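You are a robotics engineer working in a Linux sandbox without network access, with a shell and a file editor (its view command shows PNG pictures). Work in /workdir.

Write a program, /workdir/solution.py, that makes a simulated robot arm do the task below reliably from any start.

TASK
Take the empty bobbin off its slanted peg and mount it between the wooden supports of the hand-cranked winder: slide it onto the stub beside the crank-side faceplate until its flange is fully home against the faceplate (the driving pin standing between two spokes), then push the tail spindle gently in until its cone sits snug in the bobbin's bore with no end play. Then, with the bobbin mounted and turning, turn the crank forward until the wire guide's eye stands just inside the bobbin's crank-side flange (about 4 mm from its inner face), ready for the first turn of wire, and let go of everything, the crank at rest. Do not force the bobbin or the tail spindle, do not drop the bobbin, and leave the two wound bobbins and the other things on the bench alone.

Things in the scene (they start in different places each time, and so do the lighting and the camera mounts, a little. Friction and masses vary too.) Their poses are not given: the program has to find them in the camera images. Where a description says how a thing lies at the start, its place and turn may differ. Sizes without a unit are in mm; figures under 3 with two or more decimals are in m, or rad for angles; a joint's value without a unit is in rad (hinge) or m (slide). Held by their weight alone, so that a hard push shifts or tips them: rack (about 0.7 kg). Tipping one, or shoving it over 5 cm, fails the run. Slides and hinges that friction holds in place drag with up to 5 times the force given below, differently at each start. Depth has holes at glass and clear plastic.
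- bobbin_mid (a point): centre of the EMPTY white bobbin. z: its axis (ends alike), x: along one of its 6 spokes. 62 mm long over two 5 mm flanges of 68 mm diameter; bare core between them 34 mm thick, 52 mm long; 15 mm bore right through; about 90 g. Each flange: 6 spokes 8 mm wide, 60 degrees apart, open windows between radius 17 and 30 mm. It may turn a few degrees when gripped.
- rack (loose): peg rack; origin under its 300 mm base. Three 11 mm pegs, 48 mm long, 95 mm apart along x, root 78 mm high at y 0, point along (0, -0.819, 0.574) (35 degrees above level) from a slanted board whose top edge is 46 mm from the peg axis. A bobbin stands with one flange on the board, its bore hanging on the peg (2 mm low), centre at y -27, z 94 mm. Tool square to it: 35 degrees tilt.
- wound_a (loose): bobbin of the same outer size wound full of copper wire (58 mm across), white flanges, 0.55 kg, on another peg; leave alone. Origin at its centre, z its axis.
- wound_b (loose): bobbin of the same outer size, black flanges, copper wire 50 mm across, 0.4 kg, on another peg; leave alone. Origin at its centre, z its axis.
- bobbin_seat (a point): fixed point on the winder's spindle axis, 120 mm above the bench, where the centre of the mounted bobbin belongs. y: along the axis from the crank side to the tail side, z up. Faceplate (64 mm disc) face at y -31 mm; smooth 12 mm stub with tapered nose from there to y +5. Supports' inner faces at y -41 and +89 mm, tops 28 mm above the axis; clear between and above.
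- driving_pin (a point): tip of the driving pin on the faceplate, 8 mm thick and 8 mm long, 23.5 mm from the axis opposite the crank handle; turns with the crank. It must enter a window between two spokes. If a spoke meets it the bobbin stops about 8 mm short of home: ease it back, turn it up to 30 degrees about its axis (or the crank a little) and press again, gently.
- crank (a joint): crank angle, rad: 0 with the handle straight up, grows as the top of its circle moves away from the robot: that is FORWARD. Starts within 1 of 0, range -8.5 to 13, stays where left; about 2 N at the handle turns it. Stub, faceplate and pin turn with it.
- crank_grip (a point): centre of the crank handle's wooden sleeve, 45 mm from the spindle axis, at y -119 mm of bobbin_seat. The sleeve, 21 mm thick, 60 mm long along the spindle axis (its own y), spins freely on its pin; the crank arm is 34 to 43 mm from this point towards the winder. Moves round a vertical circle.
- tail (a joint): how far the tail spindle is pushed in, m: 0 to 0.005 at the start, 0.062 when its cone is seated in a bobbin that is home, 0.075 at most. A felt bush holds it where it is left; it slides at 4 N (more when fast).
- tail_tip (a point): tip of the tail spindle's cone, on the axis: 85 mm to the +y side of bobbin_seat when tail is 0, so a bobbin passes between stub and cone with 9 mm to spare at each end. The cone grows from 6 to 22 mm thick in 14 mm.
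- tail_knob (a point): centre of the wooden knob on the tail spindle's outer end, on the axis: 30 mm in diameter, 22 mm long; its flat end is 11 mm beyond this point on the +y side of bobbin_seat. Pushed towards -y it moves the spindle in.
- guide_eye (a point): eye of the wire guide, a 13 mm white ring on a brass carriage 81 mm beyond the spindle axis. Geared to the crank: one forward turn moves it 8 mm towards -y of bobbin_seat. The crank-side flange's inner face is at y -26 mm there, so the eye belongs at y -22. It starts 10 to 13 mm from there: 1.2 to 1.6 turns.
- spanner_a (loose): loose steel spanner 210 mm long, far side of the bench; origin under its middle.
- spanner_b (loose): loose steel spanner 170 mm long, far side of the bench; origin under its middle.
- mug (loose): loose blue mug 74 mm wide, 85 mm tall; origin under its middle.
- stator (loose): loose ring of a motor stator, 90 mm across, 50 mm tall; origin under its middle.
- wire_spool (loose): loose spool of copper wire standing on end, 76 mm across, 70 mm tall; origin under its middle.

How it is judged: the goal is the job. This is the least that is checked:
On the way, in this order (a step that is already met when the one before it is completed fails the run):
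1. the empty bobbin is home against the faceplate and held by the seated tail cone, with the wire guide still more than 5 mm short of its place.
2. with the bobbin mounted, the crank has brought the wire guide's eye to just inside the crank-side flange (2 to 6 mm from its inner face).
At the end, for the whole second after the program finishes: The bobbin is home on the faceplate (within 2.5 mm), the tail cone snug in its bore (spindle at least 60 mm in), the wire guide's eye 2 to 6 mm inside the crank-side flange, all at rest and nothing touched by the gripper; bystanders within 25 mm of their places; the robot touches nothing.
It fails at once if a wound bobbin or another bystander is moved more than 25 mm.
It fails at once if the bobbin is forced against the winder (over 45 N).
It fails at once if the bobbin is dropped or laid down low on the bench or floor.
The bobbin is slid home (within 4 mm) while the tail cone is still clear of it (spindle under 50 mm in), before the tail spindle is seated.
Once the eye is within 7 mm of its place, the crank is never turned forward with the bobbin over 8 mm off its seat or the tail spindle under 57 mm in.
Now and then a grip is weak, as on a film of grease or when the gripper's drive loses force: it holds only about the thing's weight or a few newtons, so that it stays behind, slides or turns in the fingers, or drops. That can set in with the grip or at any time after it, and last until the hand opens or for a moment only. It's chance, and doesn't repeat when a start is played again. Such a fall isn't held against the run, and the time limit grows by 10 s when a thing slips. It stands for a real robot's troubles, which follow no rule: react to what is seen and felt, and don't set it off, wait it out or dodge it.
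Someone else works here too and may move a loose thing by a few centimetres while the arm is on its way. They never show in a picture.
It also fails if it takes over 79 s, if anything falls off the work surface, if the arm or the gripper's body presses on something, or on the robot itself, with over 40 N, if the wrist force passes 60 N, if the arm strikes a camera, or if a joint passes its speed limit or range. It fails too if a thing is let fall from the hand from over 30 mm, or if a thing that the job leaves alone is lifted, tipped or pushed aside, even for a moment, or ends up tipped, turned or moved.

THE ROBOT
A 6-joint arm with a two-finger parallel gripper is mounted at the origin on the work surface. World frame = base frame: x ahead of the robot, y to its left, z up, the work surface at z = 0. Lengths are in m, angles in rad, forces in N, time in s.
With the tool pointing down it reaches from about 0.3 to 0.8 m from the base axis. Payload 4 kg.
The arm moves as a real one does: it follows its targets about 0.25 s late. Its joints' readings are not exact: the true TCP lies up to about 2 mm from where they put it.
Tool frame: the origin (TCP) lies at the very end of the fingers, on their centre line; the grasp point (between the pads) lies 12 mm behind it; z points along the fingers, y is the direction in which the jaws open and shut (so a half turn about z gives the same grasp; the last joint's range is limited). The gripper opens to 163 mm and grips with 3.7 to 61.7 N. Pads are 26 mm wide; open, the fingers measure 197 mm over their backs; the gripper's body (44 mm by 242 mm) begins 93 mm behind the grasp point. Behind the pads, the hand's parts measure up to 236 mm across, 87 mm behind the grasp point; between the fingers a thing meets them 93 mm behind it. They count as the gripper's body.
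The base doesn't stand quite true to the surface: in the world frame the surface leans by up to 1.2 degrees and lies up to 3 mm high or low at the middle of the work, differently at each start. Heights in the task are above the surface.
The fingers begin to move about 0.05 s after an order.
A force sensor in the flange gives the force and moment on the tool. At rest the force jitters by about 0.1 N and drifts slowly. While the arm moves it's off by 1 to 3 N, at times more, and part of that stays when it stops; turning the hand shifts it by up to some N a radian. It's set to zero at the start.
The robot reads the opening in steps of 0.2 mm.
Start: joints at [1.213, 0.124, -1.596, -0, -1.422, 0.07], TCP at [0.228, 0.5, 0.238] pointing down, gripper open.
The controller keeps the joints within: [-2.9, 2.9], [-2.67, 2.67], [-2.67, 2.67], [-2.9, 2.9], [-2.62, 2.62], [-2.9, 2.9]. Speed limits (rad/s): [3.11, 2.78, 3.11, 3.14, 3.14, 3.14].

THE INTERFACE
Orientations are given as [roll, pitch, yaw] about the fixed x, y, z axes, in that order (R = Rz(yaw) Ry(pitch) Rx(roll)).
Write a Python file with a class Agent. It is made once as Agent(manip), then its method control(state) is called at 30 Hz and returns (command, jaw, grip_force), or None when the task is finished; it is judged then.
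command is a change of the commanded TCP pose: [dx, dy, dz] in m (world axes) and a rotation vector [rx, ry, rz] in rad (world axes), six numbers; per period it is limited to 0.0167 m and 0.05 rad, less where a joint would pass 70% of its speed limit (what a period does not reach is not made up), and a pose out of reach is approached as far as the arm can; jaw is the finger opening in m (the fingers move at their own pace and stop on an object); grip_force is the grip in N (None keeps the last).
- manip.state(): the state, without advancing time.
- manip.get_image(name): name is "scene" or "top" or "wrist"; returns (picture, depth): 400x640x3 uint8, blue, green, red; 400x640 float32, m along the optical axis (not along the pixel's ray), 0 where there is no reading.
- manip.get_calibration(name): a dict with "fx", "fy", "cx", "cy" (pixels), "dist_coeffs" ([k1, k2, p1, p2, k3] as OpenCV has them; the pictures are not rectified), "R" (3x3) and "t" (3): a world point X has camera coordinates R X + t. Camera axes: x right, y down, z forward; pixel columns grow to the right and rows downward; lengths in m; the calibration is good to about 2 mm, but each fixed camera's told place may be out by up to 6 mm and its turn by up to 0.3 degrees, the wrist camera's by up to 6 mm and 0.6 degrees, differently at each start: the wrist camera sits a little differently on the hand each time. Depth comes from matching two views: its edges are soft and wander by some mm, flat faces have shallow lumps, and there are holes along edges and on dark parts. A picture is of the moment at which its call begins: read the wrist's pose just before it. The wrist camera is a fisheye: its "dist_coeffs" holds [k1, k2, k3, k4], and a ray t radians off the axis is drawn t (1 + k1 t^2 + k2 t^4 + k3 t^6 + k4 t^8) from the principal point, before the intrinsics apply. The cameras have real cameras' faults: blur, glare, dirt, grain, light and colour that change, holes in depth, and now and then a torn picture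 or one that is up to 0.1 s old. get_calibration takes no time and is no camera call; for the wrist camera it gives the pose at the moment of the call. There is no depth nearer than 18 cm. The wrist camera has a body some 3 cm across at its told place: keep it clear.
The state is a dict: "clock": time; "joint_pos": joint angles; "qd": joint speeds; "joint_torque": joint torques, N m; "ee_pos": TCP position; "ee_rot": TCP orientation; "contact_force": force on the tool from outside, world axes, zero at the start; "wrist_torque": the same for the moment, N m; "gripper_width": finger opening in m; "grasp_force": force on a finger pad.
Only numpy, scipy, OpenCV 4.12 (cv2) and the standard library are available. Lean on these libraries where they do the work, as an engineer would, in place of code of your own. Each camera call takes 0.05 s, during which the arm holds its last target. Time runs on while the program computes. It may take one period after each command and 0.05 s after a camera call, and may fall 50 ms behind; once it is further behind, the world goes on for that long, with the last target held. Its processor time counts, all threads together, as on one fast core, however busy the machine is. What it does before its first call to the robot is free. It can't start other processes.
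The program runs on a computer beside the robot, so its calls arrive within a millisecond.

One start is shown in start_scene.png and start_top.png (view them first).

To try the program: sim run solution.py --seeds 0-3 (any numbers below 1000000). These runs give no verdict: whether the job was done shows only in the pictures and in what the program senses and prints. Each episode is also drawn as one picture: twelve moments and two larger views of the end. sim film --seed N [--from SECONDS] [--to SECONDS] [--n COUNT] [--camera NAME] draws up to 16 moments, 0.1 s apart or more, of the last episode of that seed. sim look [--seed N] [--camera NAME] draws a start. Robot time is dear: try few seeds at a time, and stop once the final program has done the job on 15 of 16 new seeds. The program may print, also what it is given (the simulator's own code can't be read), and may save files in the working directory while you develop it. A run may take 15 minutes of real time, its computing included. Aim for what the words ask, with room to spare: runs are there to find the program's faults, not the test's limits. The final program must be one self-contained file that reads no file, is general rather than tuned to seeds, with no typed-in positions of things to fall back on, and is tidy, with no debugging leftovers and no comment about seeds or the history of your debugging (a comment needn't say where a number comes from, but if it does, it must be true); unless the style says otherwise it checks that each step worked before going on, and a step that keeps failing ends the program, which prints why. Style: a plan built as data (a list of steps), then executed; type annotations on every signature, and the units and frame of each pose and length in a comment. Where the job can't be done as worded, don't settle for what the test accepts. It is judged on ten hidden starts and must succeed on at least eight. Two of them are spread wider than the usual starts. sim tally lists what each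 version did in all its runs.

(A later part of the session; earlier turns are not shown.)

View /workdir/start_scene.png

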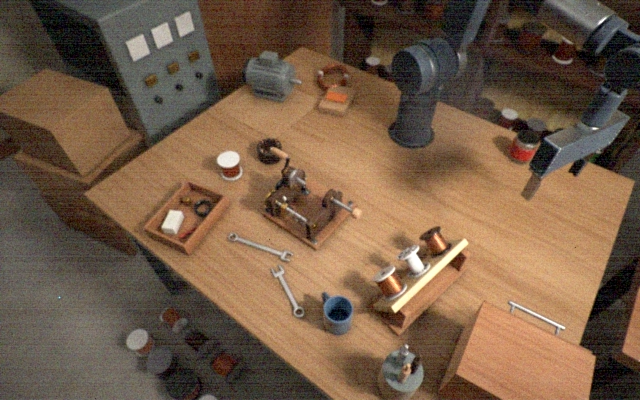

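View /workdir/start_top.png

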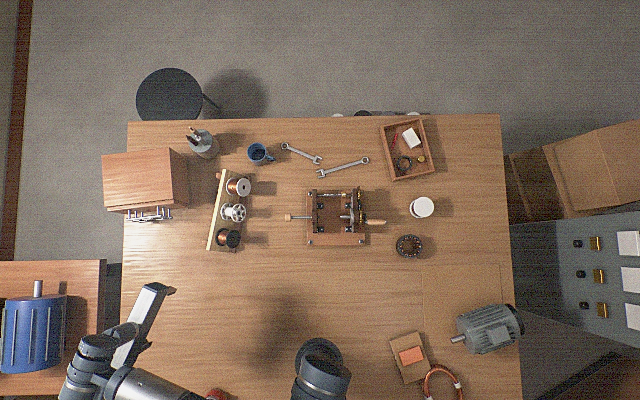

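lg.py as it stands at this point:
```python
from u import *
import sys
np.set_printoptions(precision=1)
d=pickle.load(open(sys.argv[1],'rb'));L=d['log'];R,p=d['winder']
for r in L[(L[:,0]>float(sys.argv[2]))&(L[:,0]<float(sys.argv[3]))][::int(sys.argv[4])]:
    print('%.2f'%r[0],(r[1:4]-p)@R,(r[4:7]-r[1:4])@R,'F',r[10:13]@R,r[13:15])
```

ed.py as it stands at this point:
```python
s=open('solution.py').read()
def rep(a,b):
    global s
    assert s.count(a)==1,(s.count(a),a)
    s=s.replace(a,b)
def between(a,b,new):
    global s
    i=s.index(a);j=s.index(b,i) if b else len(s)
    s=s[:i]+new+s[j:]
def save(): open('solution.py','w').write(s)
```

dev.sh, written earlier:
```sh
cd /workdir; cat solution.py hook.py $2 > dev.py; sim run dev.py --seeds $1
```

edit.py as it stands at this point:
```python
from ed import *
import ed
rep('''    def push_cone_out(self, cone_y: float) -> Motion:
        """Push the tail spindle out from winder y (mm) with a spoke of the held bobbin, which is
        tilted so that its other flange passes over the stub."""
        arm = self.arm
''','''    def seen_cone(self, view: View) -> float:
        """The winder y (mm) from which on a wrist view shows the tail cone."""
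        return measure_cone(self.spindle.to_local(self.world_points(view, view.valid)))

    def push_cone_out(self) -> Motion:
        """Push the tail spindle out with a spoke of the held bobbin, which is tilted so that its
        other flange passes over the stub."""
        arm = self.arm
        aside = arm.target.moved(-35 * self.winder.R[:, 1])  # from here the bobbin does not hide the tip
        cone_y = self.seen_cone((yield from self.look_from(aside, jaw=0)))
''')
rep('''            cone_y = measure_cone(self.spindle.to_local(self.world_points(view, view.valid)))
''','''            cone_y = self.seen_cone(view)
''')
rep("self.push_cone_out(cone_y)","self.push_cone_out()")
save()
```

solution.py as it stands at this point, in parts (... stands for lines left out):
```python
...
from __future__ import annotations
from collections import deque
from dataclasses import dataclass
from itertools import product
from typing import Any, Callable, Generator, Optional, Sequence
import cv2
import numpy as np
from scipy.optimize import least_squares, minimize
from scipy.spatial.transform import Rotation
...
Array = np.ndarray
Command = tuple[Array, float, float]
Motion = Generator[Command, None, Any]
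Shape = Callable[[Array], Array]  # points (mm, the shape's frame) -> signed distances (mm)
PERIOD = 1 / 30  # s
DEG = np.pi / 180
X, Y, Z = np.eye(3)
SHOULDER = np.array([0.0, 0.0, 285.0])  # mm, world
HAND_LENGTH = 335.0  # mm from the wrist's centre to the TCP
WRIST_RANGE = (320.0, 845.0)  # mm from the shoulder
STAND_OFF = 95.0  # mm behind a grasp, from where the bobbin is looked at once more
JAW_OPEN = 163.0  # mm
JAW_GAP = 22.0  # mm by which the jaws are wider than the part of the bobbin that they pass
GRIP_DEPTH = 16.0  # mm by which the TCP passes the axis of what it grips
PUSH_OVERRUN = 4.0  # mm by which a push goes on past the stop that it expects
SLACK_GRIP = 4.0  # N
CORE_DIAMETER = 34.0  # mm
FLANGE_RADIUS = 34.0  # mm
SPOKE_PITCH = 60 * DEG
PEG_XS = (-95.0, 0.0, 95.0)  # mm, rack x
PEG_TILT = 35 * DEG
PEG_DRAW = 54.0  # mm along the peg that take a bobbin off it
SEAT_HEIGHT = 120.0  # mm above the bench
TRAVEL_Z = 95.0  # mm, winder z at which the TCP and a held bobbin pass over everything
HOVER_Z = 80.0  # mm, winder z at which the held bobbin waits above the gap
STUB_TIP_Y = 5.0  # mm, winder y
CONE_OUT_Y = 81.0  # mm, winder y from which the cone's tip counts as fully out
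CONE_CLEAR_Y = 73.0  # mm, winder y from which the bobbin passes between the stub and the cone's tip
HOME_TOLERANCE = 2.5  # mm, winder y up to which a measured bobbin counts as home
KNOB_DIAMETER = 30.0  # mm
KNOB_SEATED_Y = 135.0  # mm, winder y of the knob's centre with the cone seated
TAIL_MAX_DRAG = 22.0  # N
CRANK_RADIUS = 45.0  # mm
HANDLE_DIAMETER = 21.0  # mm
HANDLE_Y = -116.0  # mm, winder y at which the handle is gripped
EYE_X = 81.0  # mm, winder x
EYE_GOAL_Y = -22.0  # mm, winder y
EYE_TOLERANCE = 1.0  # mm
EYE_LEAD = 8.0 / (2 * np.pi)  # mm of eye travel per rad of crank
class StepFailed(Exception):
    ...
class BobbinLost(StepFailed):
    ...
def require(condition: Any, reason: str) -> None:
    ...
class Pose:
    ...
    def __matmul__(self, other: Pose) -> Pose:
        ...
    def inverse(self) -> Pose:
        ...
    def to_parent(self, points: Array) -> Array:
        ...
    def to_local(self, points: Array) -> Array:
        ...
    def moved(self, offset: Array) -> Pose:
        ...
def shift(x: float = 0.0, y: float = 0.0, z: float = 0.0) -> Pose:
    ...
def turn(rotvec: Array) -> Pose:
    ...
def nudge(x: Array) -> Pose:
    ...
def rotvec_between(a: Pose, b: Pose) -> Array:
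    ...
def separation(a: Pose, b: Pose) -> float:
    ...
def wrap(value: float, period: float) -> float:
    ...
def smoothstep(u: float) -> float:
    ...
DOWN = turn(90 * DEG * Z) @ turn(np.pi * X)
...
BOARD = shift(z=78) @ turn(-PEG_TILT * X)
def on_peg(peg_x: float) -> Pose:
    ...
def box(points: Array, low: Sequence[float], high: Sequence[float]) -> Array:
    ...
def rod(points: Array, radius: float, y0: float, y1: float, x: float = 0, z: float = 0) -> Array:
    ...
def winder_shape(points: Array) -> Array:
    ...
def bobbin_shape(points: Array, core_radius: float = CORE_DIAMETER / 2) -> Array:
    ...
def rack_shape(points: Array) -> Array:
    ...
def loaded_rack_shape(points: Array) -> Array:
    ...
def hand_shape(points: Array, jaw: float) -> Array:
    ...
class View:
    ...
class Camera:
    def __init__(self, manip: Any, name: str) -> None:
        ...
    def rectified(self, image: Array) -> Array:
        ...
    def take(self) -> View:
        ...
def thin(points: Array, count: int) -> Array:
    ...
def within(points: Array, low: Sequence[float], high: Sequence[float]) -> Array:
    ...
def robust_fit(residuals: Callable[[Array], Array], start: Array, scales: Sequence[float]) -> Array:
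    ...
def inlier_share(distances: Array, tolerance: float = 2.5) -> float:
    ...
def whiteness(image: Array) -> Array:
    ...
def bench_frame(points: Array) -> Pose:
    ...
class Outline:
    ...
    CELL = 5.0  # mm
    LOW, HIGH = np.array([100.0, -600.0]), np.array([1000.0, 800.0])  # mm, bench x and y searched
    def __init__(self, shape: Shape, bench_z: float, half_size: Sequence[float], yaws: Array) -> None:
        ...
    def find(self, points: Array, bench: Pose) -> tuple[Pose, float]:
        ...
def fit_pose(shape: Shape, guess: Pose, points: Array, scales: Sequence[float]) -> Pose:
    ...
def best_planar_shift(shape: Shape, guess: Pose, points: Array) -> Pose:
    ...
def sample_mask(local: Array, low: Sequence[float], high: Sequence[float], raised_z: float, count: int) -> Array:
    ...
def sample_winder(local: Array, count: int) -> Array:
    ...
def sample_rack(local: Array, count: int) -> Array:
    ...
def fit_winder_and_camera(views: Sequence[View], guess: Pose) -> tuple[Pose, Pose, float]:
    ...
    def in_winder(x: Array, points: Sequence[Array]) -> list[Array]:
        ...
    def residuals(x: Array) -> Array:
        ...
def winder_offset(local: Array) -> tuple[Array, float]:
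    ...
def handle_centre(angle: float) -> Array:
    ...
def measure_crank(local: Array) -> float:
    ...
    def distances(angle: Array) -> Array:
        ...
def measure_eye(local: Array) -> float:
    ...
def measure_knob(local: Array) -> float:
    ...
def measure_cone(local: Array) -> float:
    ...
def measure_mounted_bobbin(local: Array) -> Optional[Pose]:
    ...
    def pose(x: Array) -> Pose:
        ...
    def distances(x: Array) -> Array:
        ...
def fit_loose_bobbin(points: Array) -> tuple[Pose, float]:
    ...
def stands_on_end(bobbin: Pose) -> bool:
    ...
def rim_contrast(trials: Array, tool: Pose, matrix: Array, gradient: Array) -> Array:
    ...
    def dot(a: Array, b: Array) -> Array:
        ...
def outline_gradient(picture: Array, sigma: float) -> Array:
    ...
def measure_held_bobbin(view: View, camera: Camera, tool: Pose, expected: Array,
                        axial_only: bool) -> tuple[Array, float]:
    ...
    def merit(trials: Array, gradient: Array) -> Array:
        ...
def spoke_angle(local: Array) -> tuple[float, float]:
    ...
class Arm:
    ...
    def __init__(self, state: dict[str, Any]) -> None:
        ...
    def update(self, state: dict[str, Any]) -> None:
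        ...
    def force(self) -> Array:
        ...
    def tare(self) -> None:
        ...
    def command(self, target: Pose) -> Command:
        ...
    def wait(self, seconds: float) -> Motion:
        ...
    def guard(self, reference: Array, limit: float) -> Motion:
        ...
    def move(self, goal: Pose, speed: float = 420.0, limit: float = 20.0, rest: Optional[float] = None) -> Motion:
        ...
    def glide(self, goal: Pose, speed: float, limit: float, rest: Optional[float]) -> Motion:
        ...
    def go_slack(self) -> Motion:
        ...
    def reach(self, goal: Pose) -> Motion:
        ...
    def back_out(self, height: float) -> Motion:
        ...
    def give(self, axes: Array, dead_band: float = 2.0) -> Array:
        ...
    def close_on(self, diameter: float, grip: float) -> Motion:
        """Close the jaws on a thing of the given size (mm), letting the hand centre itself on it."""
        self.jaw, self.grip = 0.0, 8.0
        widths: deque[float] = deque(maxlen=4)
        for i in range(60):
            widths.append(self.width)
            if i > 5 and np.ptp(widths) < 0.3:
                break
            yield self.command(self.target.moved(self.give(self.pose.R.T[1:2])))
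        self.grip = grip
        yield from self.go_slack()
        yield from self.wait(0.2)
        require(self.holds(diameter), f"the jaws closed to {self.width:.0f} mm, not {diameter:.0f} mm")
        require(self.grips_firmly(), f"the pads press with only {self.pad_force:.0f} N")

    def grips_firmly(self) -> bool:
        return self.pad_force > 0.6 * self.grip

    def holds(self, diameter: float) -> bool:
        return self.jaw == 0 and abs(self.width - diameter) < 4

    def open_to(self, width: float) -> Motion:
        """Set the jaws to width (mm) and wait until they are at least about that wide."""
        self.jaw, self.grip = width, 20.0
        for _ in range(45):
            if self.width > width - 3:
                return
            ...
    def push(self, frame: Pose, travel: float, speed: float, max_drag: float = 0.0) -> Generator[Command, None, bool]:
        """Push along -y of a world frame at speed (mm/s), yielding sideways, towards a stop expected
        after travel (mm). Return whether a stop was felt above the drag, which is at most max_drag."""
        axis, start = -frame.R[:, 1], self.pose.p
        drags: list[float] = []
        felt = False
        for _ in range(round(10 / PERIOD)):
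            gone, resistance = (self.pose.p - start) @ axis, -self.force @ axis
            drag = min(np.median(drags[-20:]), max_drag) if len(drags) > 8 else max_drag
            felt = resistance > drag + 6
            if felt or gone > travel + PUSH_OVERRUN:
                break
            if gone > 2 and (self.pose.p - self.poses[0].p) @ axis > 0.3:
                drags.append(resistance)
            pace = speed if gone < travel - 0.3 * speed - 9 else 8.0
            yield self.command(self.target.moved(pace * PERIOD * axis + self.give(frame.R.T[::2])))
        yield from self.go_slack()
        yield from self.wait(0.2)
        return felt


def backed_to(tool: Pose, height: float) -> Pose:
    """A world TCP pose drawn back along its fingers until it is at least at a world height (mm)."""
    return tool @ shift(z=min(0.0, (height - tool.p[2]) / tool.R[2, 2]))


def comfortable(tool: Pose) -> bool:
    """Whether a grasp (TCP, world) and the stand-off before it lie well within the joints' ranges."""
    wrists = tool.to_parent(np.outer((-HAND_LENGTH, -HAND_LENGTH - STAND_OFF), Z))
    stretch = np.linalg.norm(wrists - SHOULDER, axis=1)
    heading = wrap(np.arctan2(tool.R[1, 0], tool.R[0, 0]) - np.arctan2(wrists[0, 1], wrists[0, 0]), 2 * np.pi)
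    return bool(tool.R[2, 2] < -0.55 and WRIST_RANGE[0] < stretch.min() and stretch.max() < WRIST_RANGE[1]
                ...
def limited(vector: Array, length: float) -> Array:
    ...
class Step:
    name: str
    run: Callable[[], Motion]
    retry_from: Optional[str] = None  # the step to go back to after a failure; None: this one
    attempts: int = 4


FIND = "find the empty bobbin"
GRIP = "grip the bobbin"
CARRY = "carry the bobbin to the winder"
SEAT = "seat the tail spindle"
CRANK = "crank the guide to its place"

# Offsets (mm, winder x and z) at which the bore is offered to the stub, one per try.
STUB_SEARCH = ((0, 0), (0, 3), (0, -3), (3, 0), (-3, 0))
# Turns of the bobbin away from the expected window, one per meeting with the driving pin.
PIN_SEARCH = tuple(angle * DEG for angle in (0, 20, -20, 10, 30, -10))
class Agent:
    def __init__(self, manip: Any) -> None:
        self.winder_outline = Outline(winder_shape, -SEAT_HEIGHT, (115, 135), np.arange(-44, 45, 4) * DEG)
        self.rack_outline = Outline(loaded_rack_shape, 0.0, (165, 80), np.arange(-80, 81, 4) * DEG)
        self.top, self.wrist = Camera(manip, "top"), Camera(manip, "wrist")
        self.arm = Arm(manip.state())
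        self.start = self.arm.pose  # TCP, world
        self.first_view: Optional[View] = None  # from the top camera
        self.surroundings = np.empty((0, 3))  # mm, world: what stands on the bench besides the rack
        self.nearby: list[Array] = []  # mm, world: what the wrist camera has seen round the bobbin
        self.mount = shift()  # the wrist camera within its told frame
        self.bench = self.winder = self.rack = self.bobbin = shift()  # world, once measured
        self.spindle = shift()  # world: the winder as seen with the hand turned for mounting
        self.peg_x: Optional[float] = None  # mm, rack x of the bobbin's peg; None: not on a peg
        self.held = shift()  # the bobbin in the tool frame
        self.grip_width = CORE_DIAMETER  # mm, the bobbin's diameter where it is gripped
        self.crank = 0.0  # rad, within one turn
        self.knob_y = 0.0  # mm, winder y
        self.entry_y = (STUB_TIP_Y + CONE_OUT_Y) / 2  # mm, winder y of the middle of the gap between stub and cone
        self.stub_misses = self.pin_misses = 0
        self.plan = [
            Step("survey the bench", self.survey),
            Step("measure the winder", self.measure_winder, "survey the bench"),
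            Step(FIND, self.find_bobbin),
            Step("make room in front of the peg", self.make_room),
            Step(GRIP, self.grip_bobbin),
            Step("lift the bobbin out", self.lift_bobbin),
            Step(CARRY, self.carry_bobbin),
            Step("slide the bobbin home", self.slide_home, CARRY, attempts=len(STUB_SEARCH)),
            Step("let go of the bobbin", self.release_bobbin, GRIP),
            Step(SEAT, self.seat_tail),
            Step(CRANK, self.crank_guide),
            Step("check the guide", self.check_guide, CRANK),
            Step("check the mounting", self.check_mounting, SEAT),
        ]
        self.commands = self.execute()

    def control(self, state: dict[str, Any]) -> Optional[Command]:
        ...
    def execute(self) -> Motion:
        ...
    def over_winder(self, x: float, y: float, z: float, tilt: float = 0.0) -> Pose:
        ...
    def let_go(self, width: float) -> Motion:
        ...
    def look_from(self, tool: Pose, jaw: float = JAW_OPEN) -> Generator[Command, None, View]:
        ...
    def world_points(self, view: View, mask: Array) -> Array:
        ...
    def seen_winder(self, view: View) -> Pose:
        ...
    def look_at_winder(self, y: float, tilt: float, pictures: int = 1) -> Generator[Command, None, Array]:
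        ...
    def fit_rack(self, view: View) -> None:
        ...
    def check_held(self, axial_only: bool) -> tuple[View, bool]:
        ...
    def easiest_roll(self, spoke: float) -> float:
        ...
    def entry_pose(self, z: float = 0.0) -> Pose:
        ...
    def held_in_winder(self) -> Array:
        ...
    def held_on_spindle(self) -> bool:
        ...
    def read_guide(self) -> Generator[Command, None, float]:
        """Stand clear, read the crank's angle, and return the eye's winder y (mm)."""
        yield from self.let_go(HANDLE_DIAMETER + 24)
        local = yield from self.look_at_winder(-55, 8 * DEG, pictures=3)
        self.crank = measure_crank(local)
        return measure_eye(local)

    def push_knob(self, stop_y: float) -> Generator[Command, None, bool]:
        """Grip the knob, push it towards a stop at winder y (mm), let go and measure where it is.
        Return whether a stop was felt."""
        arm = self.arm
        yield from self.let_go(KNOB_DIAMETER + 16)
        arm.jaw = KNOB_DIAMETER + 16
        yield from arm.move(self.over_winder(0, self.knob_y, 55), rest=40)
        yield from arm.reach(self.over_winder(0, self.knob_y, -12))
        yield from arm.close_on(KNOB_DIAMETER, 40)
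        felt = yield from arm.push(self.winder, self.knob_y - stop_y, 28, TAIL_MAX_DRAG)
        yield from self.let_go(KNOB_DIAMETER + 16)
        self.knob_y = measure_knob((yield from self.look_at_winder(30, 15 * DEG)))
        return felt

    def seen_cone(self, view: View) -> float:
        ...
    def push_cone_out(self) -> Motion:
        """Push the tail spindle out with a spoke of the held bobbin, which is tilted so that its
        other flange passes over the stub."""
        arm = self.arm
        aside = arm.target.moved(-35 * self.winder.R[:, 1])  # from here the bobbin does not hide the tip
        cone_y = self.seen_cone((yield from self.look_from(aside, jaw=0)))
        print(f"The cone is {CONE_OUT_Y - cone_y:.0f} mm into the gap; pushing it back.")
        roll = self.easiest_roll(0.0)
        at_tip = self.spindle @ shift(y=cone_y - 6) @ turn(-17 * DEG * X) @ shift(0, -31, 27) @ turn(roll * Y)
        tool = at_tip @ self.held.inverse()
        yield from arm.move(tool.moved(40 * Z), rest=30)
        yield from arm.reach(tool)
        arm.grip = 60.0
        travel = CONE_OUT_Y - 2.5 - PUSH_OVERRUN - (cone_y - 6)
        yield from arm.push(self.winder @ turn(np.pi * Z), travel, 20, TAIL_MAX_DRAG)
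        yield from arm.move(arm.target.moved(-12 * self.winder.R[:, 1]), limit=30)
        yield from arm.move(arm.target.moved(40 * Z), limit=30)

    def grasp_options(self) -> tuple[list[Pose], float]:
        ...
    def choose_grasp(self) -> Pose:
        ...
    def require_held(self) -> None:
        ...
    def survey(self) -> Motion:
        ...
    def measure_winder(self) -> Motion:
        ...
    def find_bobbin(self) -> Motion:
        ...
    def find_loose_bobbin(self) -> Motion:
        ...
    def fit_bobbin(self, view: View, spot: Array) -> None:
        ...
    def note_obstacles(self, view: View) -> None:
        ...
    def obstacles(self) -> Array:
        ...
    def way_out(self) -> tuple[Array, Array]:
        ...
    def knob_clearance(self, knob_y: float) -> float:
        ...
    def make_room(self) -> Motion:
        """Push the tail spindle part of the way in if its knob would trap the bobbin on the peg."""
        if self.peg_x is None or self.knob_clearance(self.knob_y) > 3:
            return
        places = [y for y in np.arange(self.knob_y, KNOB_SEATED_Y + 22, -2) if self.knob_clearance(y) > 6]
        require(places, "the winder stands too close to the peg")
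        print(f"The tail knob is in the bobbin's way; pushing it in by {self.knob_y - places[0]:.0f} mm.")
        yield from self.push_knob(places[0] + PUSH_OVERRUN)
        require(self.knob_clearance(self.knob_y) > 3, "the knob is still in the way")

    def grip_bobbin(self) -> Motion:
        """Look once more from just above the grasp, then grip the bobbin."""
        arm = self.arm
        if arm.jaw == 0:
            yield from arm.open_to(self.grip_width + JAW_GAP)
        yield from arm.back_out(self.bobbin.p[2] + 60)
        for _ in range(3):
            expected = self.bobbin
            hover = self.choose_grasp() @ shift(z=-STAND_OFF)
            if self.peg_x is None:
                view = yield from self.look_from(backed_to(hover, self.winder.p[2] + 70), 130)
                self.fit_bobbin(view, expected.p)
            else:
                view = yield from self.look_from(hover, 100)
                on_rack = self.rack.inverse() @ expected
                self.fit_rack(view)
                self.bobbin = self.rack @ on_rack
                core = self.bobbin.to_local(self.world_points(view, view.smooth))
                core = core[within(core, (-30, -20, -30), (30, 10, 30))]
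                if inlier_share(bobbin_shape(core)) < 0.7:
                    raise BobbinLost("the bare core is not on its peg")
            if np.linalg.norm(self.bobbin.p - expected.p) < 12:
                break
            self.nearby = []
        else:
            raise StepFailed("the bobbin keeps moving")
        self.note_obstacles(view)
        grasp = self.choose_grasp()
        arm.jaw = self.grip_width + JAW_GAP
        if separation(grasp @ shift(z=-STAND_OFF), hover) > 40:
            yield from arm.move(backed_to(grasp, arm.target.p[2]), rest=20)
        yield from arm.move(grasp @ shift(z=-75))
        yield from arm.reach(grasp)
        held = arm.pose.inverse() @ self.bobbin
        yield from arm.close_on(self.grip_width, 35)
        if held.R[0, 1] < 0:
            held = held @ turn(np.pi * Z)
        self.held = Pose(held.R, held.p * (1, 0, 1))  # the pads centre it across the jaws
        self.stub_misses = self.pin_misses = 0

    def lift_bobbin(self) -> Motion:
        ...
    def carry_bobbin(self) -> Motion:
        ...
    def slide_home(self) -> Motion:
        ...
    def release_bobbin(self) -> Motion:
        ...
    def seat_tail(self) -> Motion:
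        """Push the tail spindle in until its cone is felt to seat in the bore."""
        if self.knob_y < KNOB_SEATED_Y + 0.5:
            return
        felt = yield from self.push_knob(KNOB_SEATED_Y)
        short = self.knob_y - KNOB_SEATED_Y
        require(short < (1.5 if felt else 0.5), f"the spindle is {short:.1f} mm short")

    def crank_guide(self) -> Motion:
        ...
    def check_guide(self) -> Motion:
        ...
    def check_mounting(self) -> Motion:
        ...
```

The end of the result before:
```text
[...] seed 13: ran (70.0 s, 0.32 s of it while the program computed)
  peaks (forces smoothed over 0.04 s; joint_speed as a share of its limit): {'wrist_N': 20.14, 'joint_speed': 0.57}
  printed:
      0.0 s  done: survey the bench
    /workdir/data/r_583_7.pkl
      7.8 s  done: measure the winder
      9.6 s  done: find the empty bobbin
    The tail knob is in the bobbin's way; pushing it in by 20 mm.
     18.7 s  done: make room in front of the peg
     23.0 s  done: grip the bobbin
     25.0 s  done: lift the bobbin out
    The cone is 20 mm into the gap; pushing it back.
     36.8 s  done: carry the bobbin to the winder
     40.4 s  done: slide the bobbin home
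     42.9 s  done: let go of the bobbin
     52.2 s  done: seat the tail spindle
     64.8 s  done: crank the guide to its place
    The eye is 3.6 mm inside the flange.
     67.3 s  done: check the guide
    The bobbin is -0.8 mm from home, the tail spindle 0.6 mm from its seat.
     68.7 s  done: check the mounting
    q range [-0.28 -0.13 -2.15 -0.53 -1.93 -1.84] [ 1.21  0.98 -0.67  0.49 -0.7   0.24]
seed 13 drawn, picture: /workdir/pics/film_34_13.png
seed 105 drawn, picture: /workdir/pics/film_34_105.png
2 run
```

```bash
cd /workdir && python3 lg.py data/r_448_-78.pkl 27 31.5 3; echo; python3 lg.py data/r_583_7.pkl 27.5 35 4; sim film --seed 105 --from 28 --to 31 --n 6 --camera wrist
```

```text
27.02 [-7.4  8.  67.6] [ 0.2 -0.6 -0.5] F [ 0.8 -1.4  0.6] [33.6 35. ]
27.18 [-7.2  7.7 67.5] [-0.1  2.9 -1.3] F [ 0.8 -1.6  0.7] [33.6 35. ]
27.27 [-6.9  6.2 67.7] [-0.8 10.8 -3.3] F [ 0.5 -1.8  0.3] [33.6 35. ]
27.38 [-5.4  6.3 68.3] [-2.5 15.6 -5.2] F [ 0.3 -3.   0.5] [33.6 35. ]
27.48 [-5.8 10.8 67.5] [-2.2 11.5 -4.5] F [ 0.7 -2.5  0.2] [33.6 35. ]
27.57 [-6.3 16.6 65.4] [-1.6  5.7 -2.4] F [ 0.5 -1.4  0.1] [33.6 35. ]
27.68 [-6.2 19.8 64. ] [-1.8  2.5 -1.1] F [ 0.8 -1.3 -0.1] [33.6 35. ]
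27.77 [-6.  20.8 63.8] [-2.   1.5 -0.8] F [ 0.6 -1.1  0.2] [33.6 35. ]
27.88 [-6.3 21.2 63.6] [-1.7  1.2 -1.3] F [ 0.8 -1.3  0.3] [33.6 35. ]
27.98 [-6.9 21.4 63.6] [-1.   0.9 -8.5] F [ 1.  -1.4  0.1] [33.6 35. ]
28.07 [-7.6 21.7 62.7] [ -0.2   0.7 -19.8] F [ 0.8 -1.4  0.2] [33.6 35. ]
28.18 [-7.8 21.9 58.2] [  0.1   0.4 -27.3] F [ 0.6 -1.4  0.6] [33.6 35. ]
28.27 [-7.6 22.  49.1] [  0.    0.4 -25.5] F [ 0.8 -1.9  0.8] [33.6 35. ]
28.38 [-8.  21.9 38.5] [  0.4   0.4 -15.6] F [ 1.5 -1.   0.3] [33.6 35. ]
28.48 [-8.4 21.8 30.3] [ 0.8  0.5 -7.4] F [ 1.3 -1.2 -0.4] [33.6 35. ]
28.57 [-8.2 21.8 26.4] [ 0.6  0.5 -3.4] F [ 1.1 -0.9 -0.4] [33.6 35. ]
28.68 [-7.6 21.9 25.1] [-0.1  0.5 -2.2] F [ 0.6 -0.9 -0.2] [33.6 35. ]
28.77 [-7.2 21.9 24.7] [-0.4  0.4 -1.7] F [ 0.6 -1.5  0.1] [33.6 35. ]
28.88 [-7.2 21.9 24.3] [-0.4  1.8 -1.3] F [ 0.   0.2 -0.2] [33.6 60. ]
28.98 [-7.3 22.  23.9] [-0.3  3.7 -0.9] F [ 0.1 -0.  -0.1] [33.6 60. ]
29.07 [-7.5 23.1 23.5] [-0.2  4.6 -0.5] F [ 0.   0.2 -0.2] [33.6 60. ]
29.18 [-7.5 24.7 23.2] [-0.1  5.  -0.2] F [-0.4 -0.2  0.2] [33.6 60. ]
29.27 [-7.5 26.4 22.9] [-0.1  5.3  0. ] F [-0.1 -1.4  0.4] [33.6 60. ]
29.38 [-7.4 27.3 23. ] [-0.2  6.4  0. ] F [  0.6 -11.2   3. ] [33.6 60. ]
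29.48 [-7.4 28.4 23. ] [ 0.  -0.4 -0. ] F [  0.6 -12.2   3.2] [33.6 60. ]
29.57 [-7.4 29.1 23. ] [ 0.  -1.1  0. ] F [  1.2 -11.6   4. ] [33.6 60. ]
29.68 [-7.4 29.1 23. ] [ 0.  -1.8  0. ] F [  1.4 -11.8   4. ] [33.6 60. ]
29.77 [-7.4 29.1 23. ] [-0.  -8.4  0. ] F [  1.8 -11.9   3.7] [33.6 60. ]
29.88 [-7.5 28.6 22.9] [  0.1 -12.6   0.1] F [ 1.6 -5.6  1.4] [33.6 60. ]
29.98 [-7.8 26.2 22.9] [  0.4 -10.2   6.3] F [ 0.2  0.9 -0.2] [33.6 60. ]
30.07 [-8.  22.4 22.9] [ 0.4 -6.4 20. ] F [-0.   0.8 -0.6] [33.6 60. ]
30.18 [-8.8 19.  25.1] [ 1.1 -3.1 31.7] F [ 0.3  0.2 -1.2] [33.6 60. ]
30.27 [-9.9 17.4 34.4] [ 2.1 -1.5 28.6] F [-0.3 -0.1 -1.1] [33.6 60. ]
30.38 [-8.  16.8 47.3] [ 0.3  4.7 16.5] F [ 0.   0.4 -0.4] [33.6 60. ]
30.48 [-6.5 16.4 56.9] [-1.  16.3  8.6] F [0.3 0.  0.1] [33.6 60. ]
30.57 [-7.5 21.2 60.3] [ 0.1 19.8  6.6] F [-0.2 -0.4 -0.1] [33.6 60. ]
30.68 [-8.3 27.7 62.7] [ 0.9 14.   4.3] F [ 0.4 -0.5  0.2] [33.6 60. ]
30.77 [-7.8 32.8 65.3] [0.4 8.9 1.7] F [-0.1 -1.3  0.3] [33.6 60. ]
30.88 [-7.4 36.1 66.9] [-0.   5.6  0.1] F [-0.  -1.4  0.5] [33.6 60. ]
30.98 [-7.5 38.8 67. ] [0.1 2.9 0. ] F [ 0.4 -1.   0. ] [33.6 60. ]
31.07 [-7.7 40.5 66.8] [0.3 1.2 0.2] F [-0.1 -1.2  0.8] [33.6 60. ]
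31.18 [-7.6 41.3 66.8] [0.2 0.4 0.2] F [-0.2 -1.1  0.6] [33.6 60. ]
31.27 [-7.5 41.7 67. ] [0.1 0.  0. ] F [ 0.  -1.2  0.9] [33.6 60. ]
31.38 [-7.4 41.8 67.2] [ 0.  -0.8 -0.2] F [ 0.1 -1.4  0.8] [33.6 60. ]

27.53 [-2.4 11.4 66.1] [-0.5 -2.7 -0.2] F [-0.1 -2.7 -1.3] [33.6 35. ]
27.67 [-2.5 10.3 66.6] [-0.4 -1.6 -0.7] F [-0.  -2.7 -1.4] [33.6 35. ]
27.85 [-2.7  9.7 66.6] [-0.  -0.6 -0.8] F [ 0.1 -2.5 -1.1] [33.6 35. ]
27.98 [-3.3  8.9 66.6] [ 1.7  2.7 -1.1] F [ 0.3 -2.4 -1.3] [33.6 35. ]
28.12 [-1.   7.1 64.8] [1.3 8.8 0.1] F [ 0.4 -3.2 -1.7] [33.6 35. ]
28.25 [ 0.2  8.9 63.6] [ 2.2 12.   0.5] F [-0.5 -3.5 -1.9] [33.6 35. ]
28.38 [ 1.7 11.8 63.9] [ 2.8 13.7 -0.4] F [-0.7 -3.6 -1.7] [33.6 35. ]
28.52 [ 2.9 14.4 64.3] [ 3.1 14.7 -1.3] F [-1.2 -2.6 -1.9] [33.6 35. ]
28.65 [ 3.8 17.1 64.2] [ 2.8 13.3 -1.5] F [-1.6 -2.7 -2.2] [33.6 35. ]
28.78 [ 3.5 21.3 63.3] [ 3.1  9.2 -0.6] F [-2.  -3.  -3.3] [33.6 35. ]
28.92 [ 3.9 25.1 63.1] [ 2.7  5.3 -0.4] F [-2.5 -2.9 -2.9] [33.6 35. ]
29.05 [ 6.  27.7 63.8] [ 0.6  2.8 -1. ] F [-1.9 -2.9 -3.1] [33.6 35. ]
29.18 [ 7.  29.3 63.5] [-0.4  1.1 -3. ] F [-2.5 -2.9 -3.2] [33.6 35. ]
29.32 [ 7.1 30.2 63. ] [ -0.4   0.2 -16. ] F [-2.2 -2.9 -3.3] [33.6 35. ]
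29.45 [ 8.  30.9 60. ] [ -1.1  -0.6 -29.4] F [-2.3 -2.6 -2.9] [33.6 35. ]
29.58 [ 7.8 31.1 47.6] [ -0.8  -0.8 -24.9] F [-2.  -3.2 -2.1] [33.6 35. ]
29.72 [ 6.3 30.9 32.2] [ 0.7 -0.6 -9.5] F [-2.  -2.7 -3.2] [33.6 35. ]
29.85 [ 6.2 31.2 25.5] [ 0.8 -0.8 -2.8] F [-2.2 -2.4 -3.2] [33.6 35. ]
29.98 [ 7.2 31.7 25.2] [-0.2 -1.4 -2.5] F [-2.2 -2.4 -2.6] [33.6 35. ]
30.12 [ 7.4 31.8 24.9] [-0.4 -0.1 -2.2] F [-0.1 -0.2 -0.1] [33.6 60. ]
30.25 [ 7.3 31.6 24.2] [-0.3  2.7 -1.4] F [ 0.1 -0.  -0.2] [33.6 60. ]
30.38 [ 7.2 31.5 23.4] [-0.2  5.5 -0.7] F [ 0.1 -0.1 -0.1] [33.6 60. ]
30.52 [ 6.9 33.7 22.4] [0.1 5.9 0.3] F [ 0.1 -0.2 -0.5] [33.6 60. ]
30.65 [ 6.  35.1 22. ] [1.  7.2 0.7] F [ 2.1 -9.3  2.8] [33.6 60. ]
30.78 [ 6.  37.1 22. ] [1.1 7.  0.8] F [  1.5 -12.2   2.6] [33.6 60. ]
30.92 [ 6.  39.6 22. ] [1.  5.7 0.8] F [  1.3 -11.6   2.6] [33.6 60. ]
31.05 [ 6.  41.3 22. ] [1.  5.  0.8] F [  1.2 -11.7   3. ] [33.6 60. ]
31.18 [ 5.9 42.6 22.1] [1.1 4.8 0.9] F [  1.7 -11.9   2.6] [33.6 60. ]
31.32 [ 5.9 43.7 22.1] [1.1 4.7 0.9] F [  1.8 -12.1   2.1] [33.6 60. ]
31.45 [ 5.9 44.8 22.1] [1.1 4.7 0.9] F [  2.  -11.9   2. ] [33.6 60. ]
31.58 [ 5.9 45.9 22.1] [1.1 4.7 0.9] F [  1.9 -11.8   1.6] [33.6 60. ]
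31.72 [ 5.9 46.9 22.1] [1.1 4.7 0.9] F [  2.2 -12.1   1.9] [33.6 60. ]
31.85 [ 5.9 48.  22.1] [1.1 4.7 0.9] F [  2.2 -11.8   1.8] [33.6 60. ]
31.98 [ 5.9 49.1 22.1] [1.1 4.7 0.9] F [  2.  -11.7   2.1] [33.6 60. ]
32.12 [ 5.9 50.1 22.1] [1.1 4.7 0.9] F [  2.2 -12.    2. ] [33.6 60. ]
32.25 [ 5.9 51.2 22.1] [1.1 4.7 0.9] F [  2.  -11.9   2.2] [33.6 60. ]
32.38 [ 5.9 52.2 22.1] [1.1 4.7 0.9] F [  2.  -11.5   2.1] [33.6 60. ]
32.52 [ 5.9 53.3 22.1] [1.1 4.8 0.9] F [  2.1 -11.5   2.1] [33.6 60. ]
32.65 [ 5.9 54.3 22.1] [1.1 4.8 0.9] F [  1.9 -11.7   2.1] [33.6 60. ]
32.78 [ 5.9 55.4 22.1] [0. 0. 0.] F [  1.7 -11.7   2.3] [33.6 60. ]
32.92 [ 5.9 56.  22.1] [-0.  -0.6  0. ] F [  2.  -11.3   2.2] [33.6 60. ]
33.05 [ 5.9 56.  22.1] [-0. -3. -0.] F [  2.3 -11.2   2.4] [33.6 60. ]
33.18 [ 6.  55.8 22.2] [ -0.1 -11.7  -0.1] F [ 1.2 -7.5  1. ] [33.6 60. ]
33.32 [ 6.4 53.1 22.3] [-0.6 -9.7  6.1] F [-0.1  0.5 -0.3] [33.6 60. ]
33.45 [ 6.  47.7 23.9] [-0.3 -4.2 23.2] F [-0.  -0.3 -1.1] [33.6 60. ]
33.58 [ 3.6 44.3 30.2] [ 1.9 -0.7 31.1] F [ 0.2 -0.  -1.8] [33.6 60. ]
33.72 [ 5.5 44.3 47.3] [-0.3 -0.7 14.9] F [ 0.2  0.5 -1.4] [33.6 60. ]
33.85 [ 5.9 44.7 58.9] [-1.9 -1.1  3.9] F [0.2 0.6 0.3] [33.6 60. ]
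33.98 [ 3.4 43.3 62.8] [-1.2  0.3  0.8] F [-0.   0.4 -0.5] [33.6 60. ]
34.12 [ 2.5 41.4 65.3] [-2.2  2.2 -0.9] F [ 0.3  0.2 -0.4] [33.6 60. ]
34.25 [ 1.8 40.3 66.5] [-3.4  3.3 -1.3] F [0.7 0.3 0.2] [33.6 60. ]
34.38 [ 1.1 40.9 66.7] [-3.8  2.7 -1. ] F [ 0.4 -0.1  0.7] [33.6 60. ]
34.52 [ 0.6 42.1 66.4] [-3.7  1.5 -0.5] F [ 1.4 -0.5  1. ] [33.6 60. ]
34.65 [ 0.5 42.7 65.6] [-3.6  0.9  0.3] F [ 2.2 -0.6  1. ] [33.6 60. ]
34.78 [-0.9 43.2 66. ] [-2.2  0.4 -0.2] F [ 1.8 -0.2  0.8] [33.6 60. ]
34.92 [-2.6 44.  67.6] [-0.5 -0.4 -1.8] F [ 2.4 -0.3  1. ] [33.6 60. ]
picture: /workdir/pics/part_4_105.png
```

```bash
cd /workdir && cat > edit.py <<'E'
from ed import *
rep('''        yield from self.wait(0.2)
        return felt

''','''        yield from self.wait(0.2)
        return felt

    def shove(self, frame: Pose, travel: float, limit: float) -> Motion:
        """Push along -y of a world frame by travel (mm), yielding sideways, with no stop expected."""
        axis, start = -frame.R[:, 1], self.pose.p
        for _ in range(round(5 / PERIOD)):
            left = travel - (self.pose.p - start) @ axis
            if left < 0:
                break
            yield from self.guard(np.zeros(3), limit)
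            pace = min(30.0, 6 + 1.8 * left)  # mm/s
            yield self.command(self.target.moved(pace * PERIOD * axis + self.give(frame.R.T[::2])))
        yield from self.go_slack()

''')
between('    def push_knob(','    def seen_cone','''    def grip_knob(self) -> Motion:
        arm = self.arm
        yield from self.let_go(KNOB_DIAMETER + 16)
        arm.jaw = KNOB_DIAMETER + 16
        yield from arm.move(self.over_winder(0, self.knob_y, 55), rest=40)
        yield from arm.reach(self.over_winder(0, self.knob_y, -12))
        yield from arm.close_on(KNOB_DIAMETER, 40)

    def leave_knob(self) -> Motion:
        """Let go of the knob and measure where it is."""
        yield from self.let_go(KNOB_DIAMETER + 16)
        self.knob_y = measure_knob((yield from self.look_at_winder(30, 15 * DEG)))

''')
rep('''        travel = CONE_OUT_Y - 2.5 - PUSH_OVERRUN - (cone_y - 6)
        yield from arm.push(self.winder @ turn(np.pi * Z), travel, 20, TAIL_MAX_DRAG)
''','''        yield from arm.shove(self.winder @ turn(np.pi * Z), CONE_OUT_Y - 3 - (cone_y - 6), TAIL_MAX_DRAG + 8)
''')
rep('''        yield from self.push_knob(places[0] + PUSH_OVERRUN)
''','''        yield from self.grip_knob()
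        yield from self.arm.shove(self.winder, self.knob_y - places[0], TAIL_MAX_DRAG + 8)
        yield from self.leave_knob()
''')
rep('''        felt = yield from self.push_knob(KNOB_SEATED_Y)
''','''        yield from self.grip_knob()
        felt = yield from self.arm.push(self.winder, self.knob_y - KNOB_SEATED_Y, 28, TAIL_MAX_DRAG)
        yield from self.leave_knob()
''')
save()
E
python3 edit.py && bash dev.sh 105,122,132,125
```

```text
seed 105: ran (64.84 s, 0.49 s of it while the program computed)
  peaks (forces smoothed over 0.04 s; joint_speed as a share of its limit): {'wrist_N': 24.26, 'joint_speed': 0.57}
  printed:
      0.0 s  done: survey the bench
    /workdir/data/r_448_-78.pkl
      7.7 s  done: measure the winder
      9.5 s  done: find the empty bobbin
    The tail knob is in the bobbin's way; pushing it in by 30 mm.
     16.4 s  done: make room in front of the peg
     20.8 s  done: grip the bobbin
     22.8 s  done: lift the bobbin out
    The cone is 26 mm into the gap; pushing it back.
     32.0 s  done: carry the bobbin to the winder
     35.5 s  done: slide the bobbin home
     38.4 s  done: let go of the bobbin
     47.5 s  done: seat the tail spindle
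     59.7 s  done: crank the guide to its place
    The eye is 3.9 mm inside the flange.
     62.2 s  done: check the guide
    The bobbin is -0.5 mm from home, the tail spindle 0.4 mm from its seat.
     63.5 s  done: check the mounting
    q range [-0.49 -0.42 -2.14 -0.47 -1.81 -2.1 ] [ 1.21  0.56 -1.37  0.45 -1.07  0.07]
seed 122: ran (52.76 s, 0.36 s of it while the program computed)
  peaks (forces smoothed over 0.04 s; joint_speed as a share of its limit): {'wrist_N': 20.34, 'joint_speed': 0.55}
  printed:
      0.0 s  done: survey the bench
    /workdir/data/r_548_-127.pkl
      8.1 s  done: measure the winder
     10.0 s  done: find the empty bobbin
     10.0 s  done: make room in front of the peg
     14.6 s  done: grip the bobbin
     16.6 s  done: lift the bobbin out
     19.6 s  done: carry the bobbin to the winder
     23.2 s  done: slide the bobbin home
     25.6 s  done: let go of the bobbin
     35.0 s  done: seat the tail spindle
     47.5 s  done: crank the guide to its place
    The eye is 3.4 mm inside the flange.
     50.1 s  done: check the guide
    The bobbin is 0.0 mm from home, the tail spindle 0.9 mm from its seat.
     51.4 s  done: check the mounting
    q range [-0.5  -0.1  -1.88 -0.52 -1.65 -1.98] [ 1.21  0.69 -1.21  0.45 -1.09  0.07]
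seed 132: ran (51.51 s, 0.44 s of it while the program computed)
  peaks (forces smoothed over 0.04 s; joint_speed as a share of its limit): {'wrist_N': 22.47, 'joint_speed': 0.51}
  printed:
      0.0 s  done: survey the bench
    /workdir/data/r_516_-122.pkl
      8.0 s  done: measure the winder
      9.9 s  done: find the empty bobbin
      9.9 s  done: make room in front of the peg
     14.3 s  done: grip the bobbin
     16.3 s  done: lift the bobbin out
     19.5 s  done: carry the bobbin to the winder
     23.1 s  done: slide the bobbin home
     25.4 s  done: let go of the bobbin
     34.7 s  done: seat the tail spindle
     46.4 s  done: crank the guide to its place
    The eye is 4.4 mm inside the flange.
     48.9 s  done: check the guide
    The bobbin is -0.3 mm from home, the tail spindle 0.3 mm from its seat.
     50.2 s  done: check the mounting
    q range [-0.49 -0.21 -1.97 -0.52 -1.64 -2.16] [ 1.21  0.53 -1.42  0.43 -1.08  0.07]
seed 125: ran (55.48 s, 0.39 s of it while the program computed)
  peaks (forces smoothed over 0.04 s; joint_speed as a share of its limit): {'wrist_N': 21.02, 'joint_speed': 0.54}
  printed:
      0.0 s  done: survey the bench
    /workdir/data/r_442_-143.pkl
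      8.0 s  done: measure the winder
     10.0 s  done: find the empty bobbin
     10.0 s  done: make room in front of the peg
     14.3 s  failed to grip the bobbin: the pads press with only 19 N
     18.1 s  done: grip the bobbin
     20.1 s  done: lift the bobbin out
     23.2 s  done: carry the bobbin to the winder
    The bobbin has slipped by 5 mm and 0 degrees.
     27.3 s  done: slide the bobbin home
     29.8 s  done: let go of the bobbin
     39.2 s  done: seat the tail spindle
     50.3 s  done: crank the guide to its place
    The eye is 4.2 mm inside the flange.
     52.8 s  done: check the guide
    The bobbin is -0.3 mm from home, the tail spindle -0.3 mm from its seat.
     54.1 s  done: check the mounting
    q range [-0.62 -0.41 -2.13 -0.52 -1.61 -2.16] [ 1.21  0.36 -1.49  0.43 -1.04  0.07]
seed 105 drawn, picture: /workdir/pics/film_38_105.png
seed 122 drawn, picture: /workdir/pics/film_38_122.png
seed 125 drawn, picture: /workdir/pics/film_38_125.png
seed 132 drawn, picture: /workdir/pics/film_38_132.png
4 run
```

```bash
cd /workdir && cat > edit.py <<'E'
from ed import *
rep('''GRIP = "grip the bobbin"
''','''MAKE_ROOM = "make room in front of the peg"
GRIP = "grip the bobbin"
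''')
rep('''            Step("make room in front of the peg", self.make_room),
            Step(GRIP, self.grip_bobbin),
''','''            Step(MAKE_ROOM, self.make_room),
            Step(GRIP, self.grip_bobbin, MAKE_ROOM),
''')
rep('''            raise StepFailed("the bobbin keeps moving")
''','''            raise StepFailed("the bobbin keeps moving")
        require(self.peg_x is None or self.knob_clearance(self.knob_y) > 1, "the tail knob is in the way")
''')
save()
E
python3 edit.py; awk 'length>120{print FILENAME": "FNR": "length}' solution.py; python3 - <<'E'
import ast,re,collections
s=open('/workdir/solution.py').read();t=ast.parse(s)
c=collections.Counter(re.findall(r'\w+',s))
for n in ast.walk(t):
    if isinstance(n,(ast.FunctionDef,ast.ClassDef)) and c[n.name]<2: print('unused',n.name)
    if isinstance(n,ast.FunctionDef):
        if n.returns is None or any(a.annotation is None and a.arg!='self' for a in n.args.args): print('annot',n.name)
    if isinstance(n,ast.Name) and isinstance(n.ctx,ast.Store) and c[n.id]<2: print('unused var',n.id,n.lineno)
    if isinstance(n,ast.alias) and c[n.name.split('.')[-1]]<2: print('imp',n.name)
    if isinstance(n,ast.Attribute) and isinstance(n.ctx,ast.Store) and c[n.attr]<2: print('attr',n.attr)
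E
sim run solution.py --seeds 200-205
```

```text
unused Agent
imp annotations
imp numpy
unused __matmul__
unused control
seed 200: ran (51.7 s, 0.53 s of it while the program computed)
  peaks (forces smoothed over 0.04 s; joint_speed as a share of its limit): {'wrist_N': 16.25, 'joint_speed': 0.53}
  printed:
      0.1 s  done: survey the bench
      8.1 s  done: measure the winder
     10.1 s  done: find the empty bobbin
     10.1 s  done: make room in front of the peg
     14.5 s  done: grip the bobbin
     16.5 s  done: lift the bobbin out
     19.9 s  done: carry the bobbin to the winder
     23.4 s  done: slide the bobbin home
     26.1 s  done: let go of the bobbin
     35.4 s  done: seat the tail spindle
     46.6 s  done: crank the guide to its place
    The eye is 4.3 mm inside the flange.
     49.1 s  done: check the guide
    The bobbin is -0.6 mm from home, the tail spindle 0.2 mm from its seat.
     50.4 s  done: check the mounting
seed 201: ran (51.6 s, 0.63 s of it while the program computed)
  peaks (forces smoothed over 0.04 s; joint_speed as a share of its limit): {'wrist_N': 18.69, 'joint_speed': 0.56}
  printed:
      0.1 s  done: survey the bench
      8.0 s  done: measure the winder
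      9.7 s  done: find the empty bobbin
      9.7 s  done: make room in front of the peg
     14.2 s  done: grip the bobbin
     16.2 s  done: lift the bobbin out
     19.3 s  done: carry the bobbin to the winder
     22.9 s  done: slide the bobbin home
     25.3 s  done: let go of the bobbin
     34.7 s  done: seat the tail spindle
     46.4 s  done: crank the guide to its place
    The eye is 3.6 mm inside the flange.
     48.9 s  done: check the guide
    The bobbin is -0.9 mm from home, the tail spindle -0.1 mm from its seat.
     50.2 s  done: check the mounting
seed 202: ran (51.77 s, 0.47 s of it while the program computed)
  peaks (forces smoothed over 0.04 s; joint_speed as a share of its limit): {'wrist_N': 21.15, 'joint_speed': 0.54}
  printed:
      0.1 s  done: survey the bench
      7.9 s  done: measure the winder
      9.9 s  done: find the empty bobbin
      9.9 s  done: make room in front of the peg
     14.3 s  done: grip the bobbin
     16.3 s  done: lift the bobbin out
     19.5 s  done: carry the bobbin to the winder
     23.1 s  done: slide the bobbin home
     25.6 s  done: let go of the bobbin
     35.0 s  done: seat the tail spindle
     46.6 s  done: crank the guide to its place
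    The eye is 3.4 mm inside the flange.
     49.2 s  done: check the guide
    The bobbin is -0.7 mm from home, the tail spindle -0.1 mm from its seat.
     50.4 s  done: check the mounting
seed 203: ran (41.19 s, 0.69 s of it while the program computed)
  peaks (forces smoothed over 0.04 s; joint_speed as a share of its limit): {'wrist_N': 0.83, 'joint_speed': 0.57}
  printed:
      0.1 s  done: survey the bench
      7.8 s  failed to measure the winder: the pictures do not match the winder
     10.7 s  done: survey the bench
     18.4 s  failed to measure the winder: the pictures do not match the winder
     21.4 s  done: survey the bench
     29.1 s  failed to measure the winder: the pictures do not match the winder
     32.0 s  done: survey the bench
     39.7 s  failed to measure the winder: the pictures do not match the winder
    Giving up: could not measure the winder: the pictures do not match the winder
seed 204: ran (52.23 s, 0.17 s of it while the program computed)
  peaks (forces smoothed over 0.04 s; joint_speed as a share of its limit): {'wrist_N': 20.82, 'joint_speed': 0.54}
  printed:
      0.0 s  done: survey the bench
      8.1 s  done: measure the winder
     10.1 s  done: find the empty bobbin
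     10.1 s  done: make room in front of the peg
     14.5 s  done: grip the bobbin
     16.4 s  done: lift the bobbin out
     19.7 s  done: carry the bobbin to the winder
     23.3 s  done: slide the bobbin home
     25.9 s  done: let go of the bobbin
     35.5 s  done: seat the tail spindle
     47.1 s  done: crank the guide to its place
    The eye is 4.1 mm inside the flange.
     49.6 s  done: check the guide
    The bobbin is -0.1 mm from home, the tail spindle -1.0 mm from its seat.
     50.9 s  done: check the mounting
seed 205: ran (51.17 s, 0.27 s of it while the program computed)
  peaks (forces smoothed over 0.04 s; joint_speed as a share of its limit): {'wrist_N': 20.37, 'joint_speed': 0.57}
  printed:
      0.0 s  done: survey the bench
      7.9 s  done: measure the winder
      9.9 s  done: find the empty bobbin
      9.9 s  done: make room in front of the peg
     14.3 s  done: grip the bobbin
     16.3 s  done: lift the bobbin out
     19.2 s  done: carry the bobbin to the winder
     22.7 s  done: slide the bobbin home
     25.2 s  done: let go of the bobbin
     34.5 s  done: seat the tail spindle
     46.0 s  done: crank the guide to its place
    The eye is 3.7 mm inside the flange.
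     48.6 s  done: check the guide
    The bobbin is -0.3 mm from home, the tail spindle 0.3 mm from its seat.
     49.8 s  done: check the mounting
seed 200 drawn, picture: /workdir/pics/film_44_200.png
seed 201 drawn, picture: /workdir/pics/film_44_201.png
seed 202 drawn, picture: /workdir/pics/film_44_202.png
seed 203 drawn, picture: /workdir/pics/film_44_203.png
seed 204 drawn, picture: /workdir/pics/film_44_204.png
seed 205 drawn, picture: /workdir/pics/film_44_205.png
6 run
```

View /workdir/pics/film_44_203.png

```bash
cd /workdir && cat > stop.py <<'E'

_B=Agent
class Agent(_B):
    def __init__(s,m):
        super().__init__(m); s.plan=s.plan[:2]; s.plan[1]=Step("m",s.measure_winder,attempts=1)
E
bash dev.sh 203 stop.py; cat ld.py show.py
```

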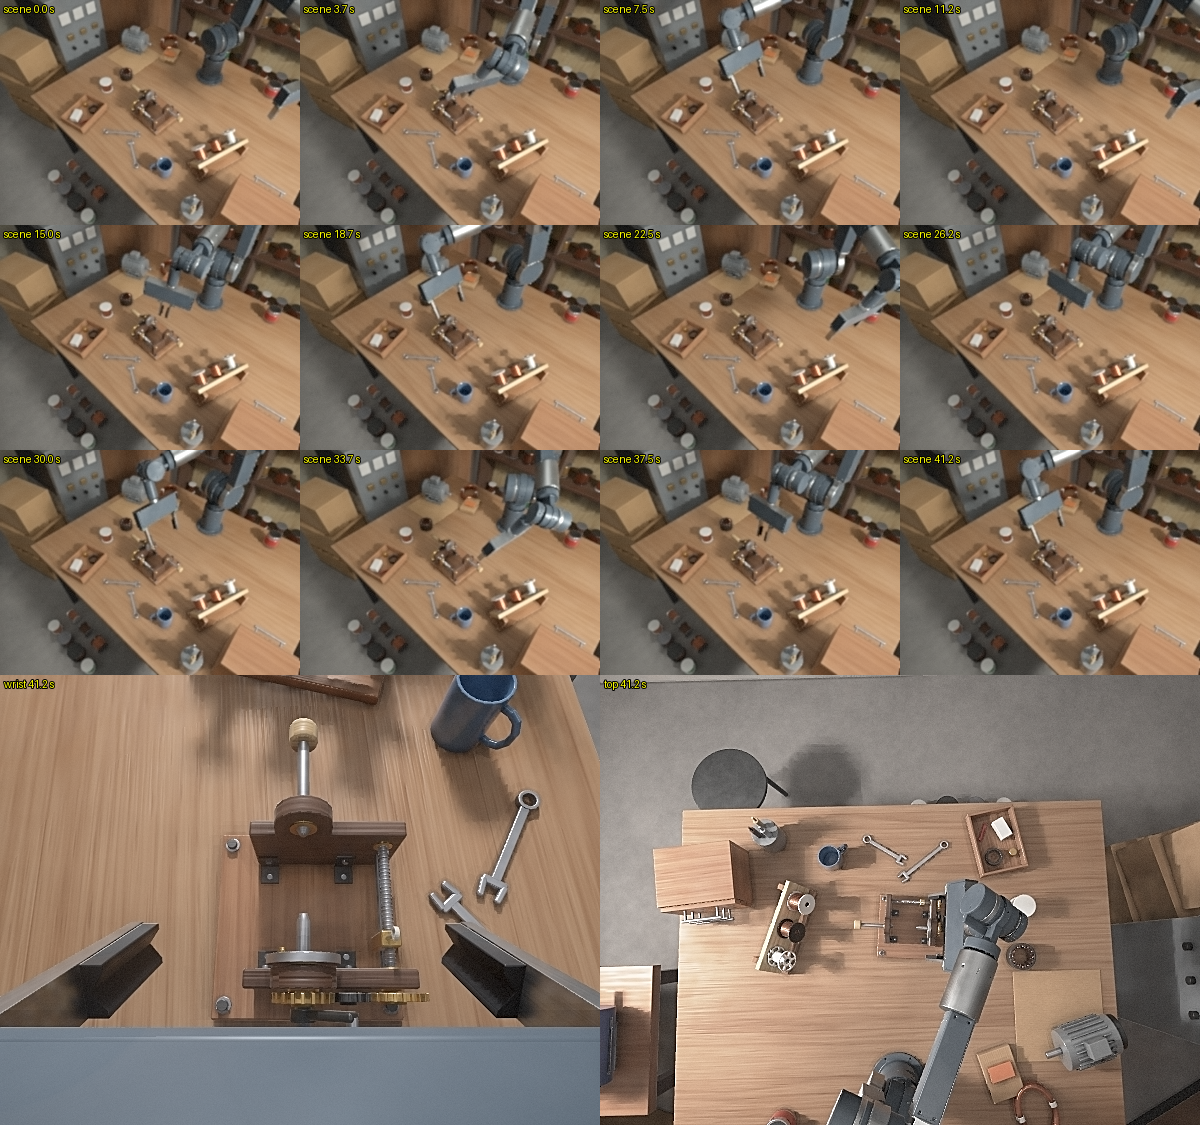

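```text
seed 203: ran (9.12 s, 0.09 s of it while the program computed)
  peaks (forces smoothed over 0.04 s; joint_speed as a share of its limit): {'wrist_N': 0.75, 'joint_speed': 0.57}
  printed:
      0.0 s  done: survey the bench
    /workdir/data/r_502_-67.pkl
      7.7 s  failed to m: the pictures do not match the winder
    Giving up: could not m: the pictures do not match the winder
    q range [-0.44 -0.27 -2.03 -0.47 -1.56 -2.  ] [ 1.21  0.17 -1.6   0.45 -1.15  0.09]
seed 203 drawn, picture: /workdir/pics/film_45_203.png
1 run
from u import *
import solution as S
from solution import *
def load(f):
    d=pickle.load(open(f,'rb'))
    class M:
        def get_calibration(s,n): return d['cal'][n]
    cams={n:Camera(M(),n) for n in ('top','wrist')}
    out=[]
    for v in d['views']:
        dep=v['depth'];k=np.ones((5,5),np.uint8);a,b=cv2.erode(dep,k),cv2.dilate(dep,k)
        w=View(Pose(*v['cam']),v['image'],cams[v['name']].rays*dep[...,None],dep>0,(a>0)&(b-a<16))
        out.append(w)
    return d,out,cams
from u import *
import sys
d=pickle.load(open(sys.argv[1],'rb'))
g=lambda im:(255*(im/255.)**.75).astype(np.uint8)
V=d['views']; idx=[int(a) for a in sys.argv[2:]] or range(len(V))
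v=[]
for i in idx:
    im=g(V[i]['image']);cv2.putText(im,'%d %.1f'%(i,V[i]['t']),(5,20),0,.7,(0,255,255),2);v.append(im)
while len(v)%3: v.append(v[0]*0)
cv2.imwrite('m.png',np.vstack([np.hstack(v[i:i+3]) for i in range(0,len(v),3)]))
```

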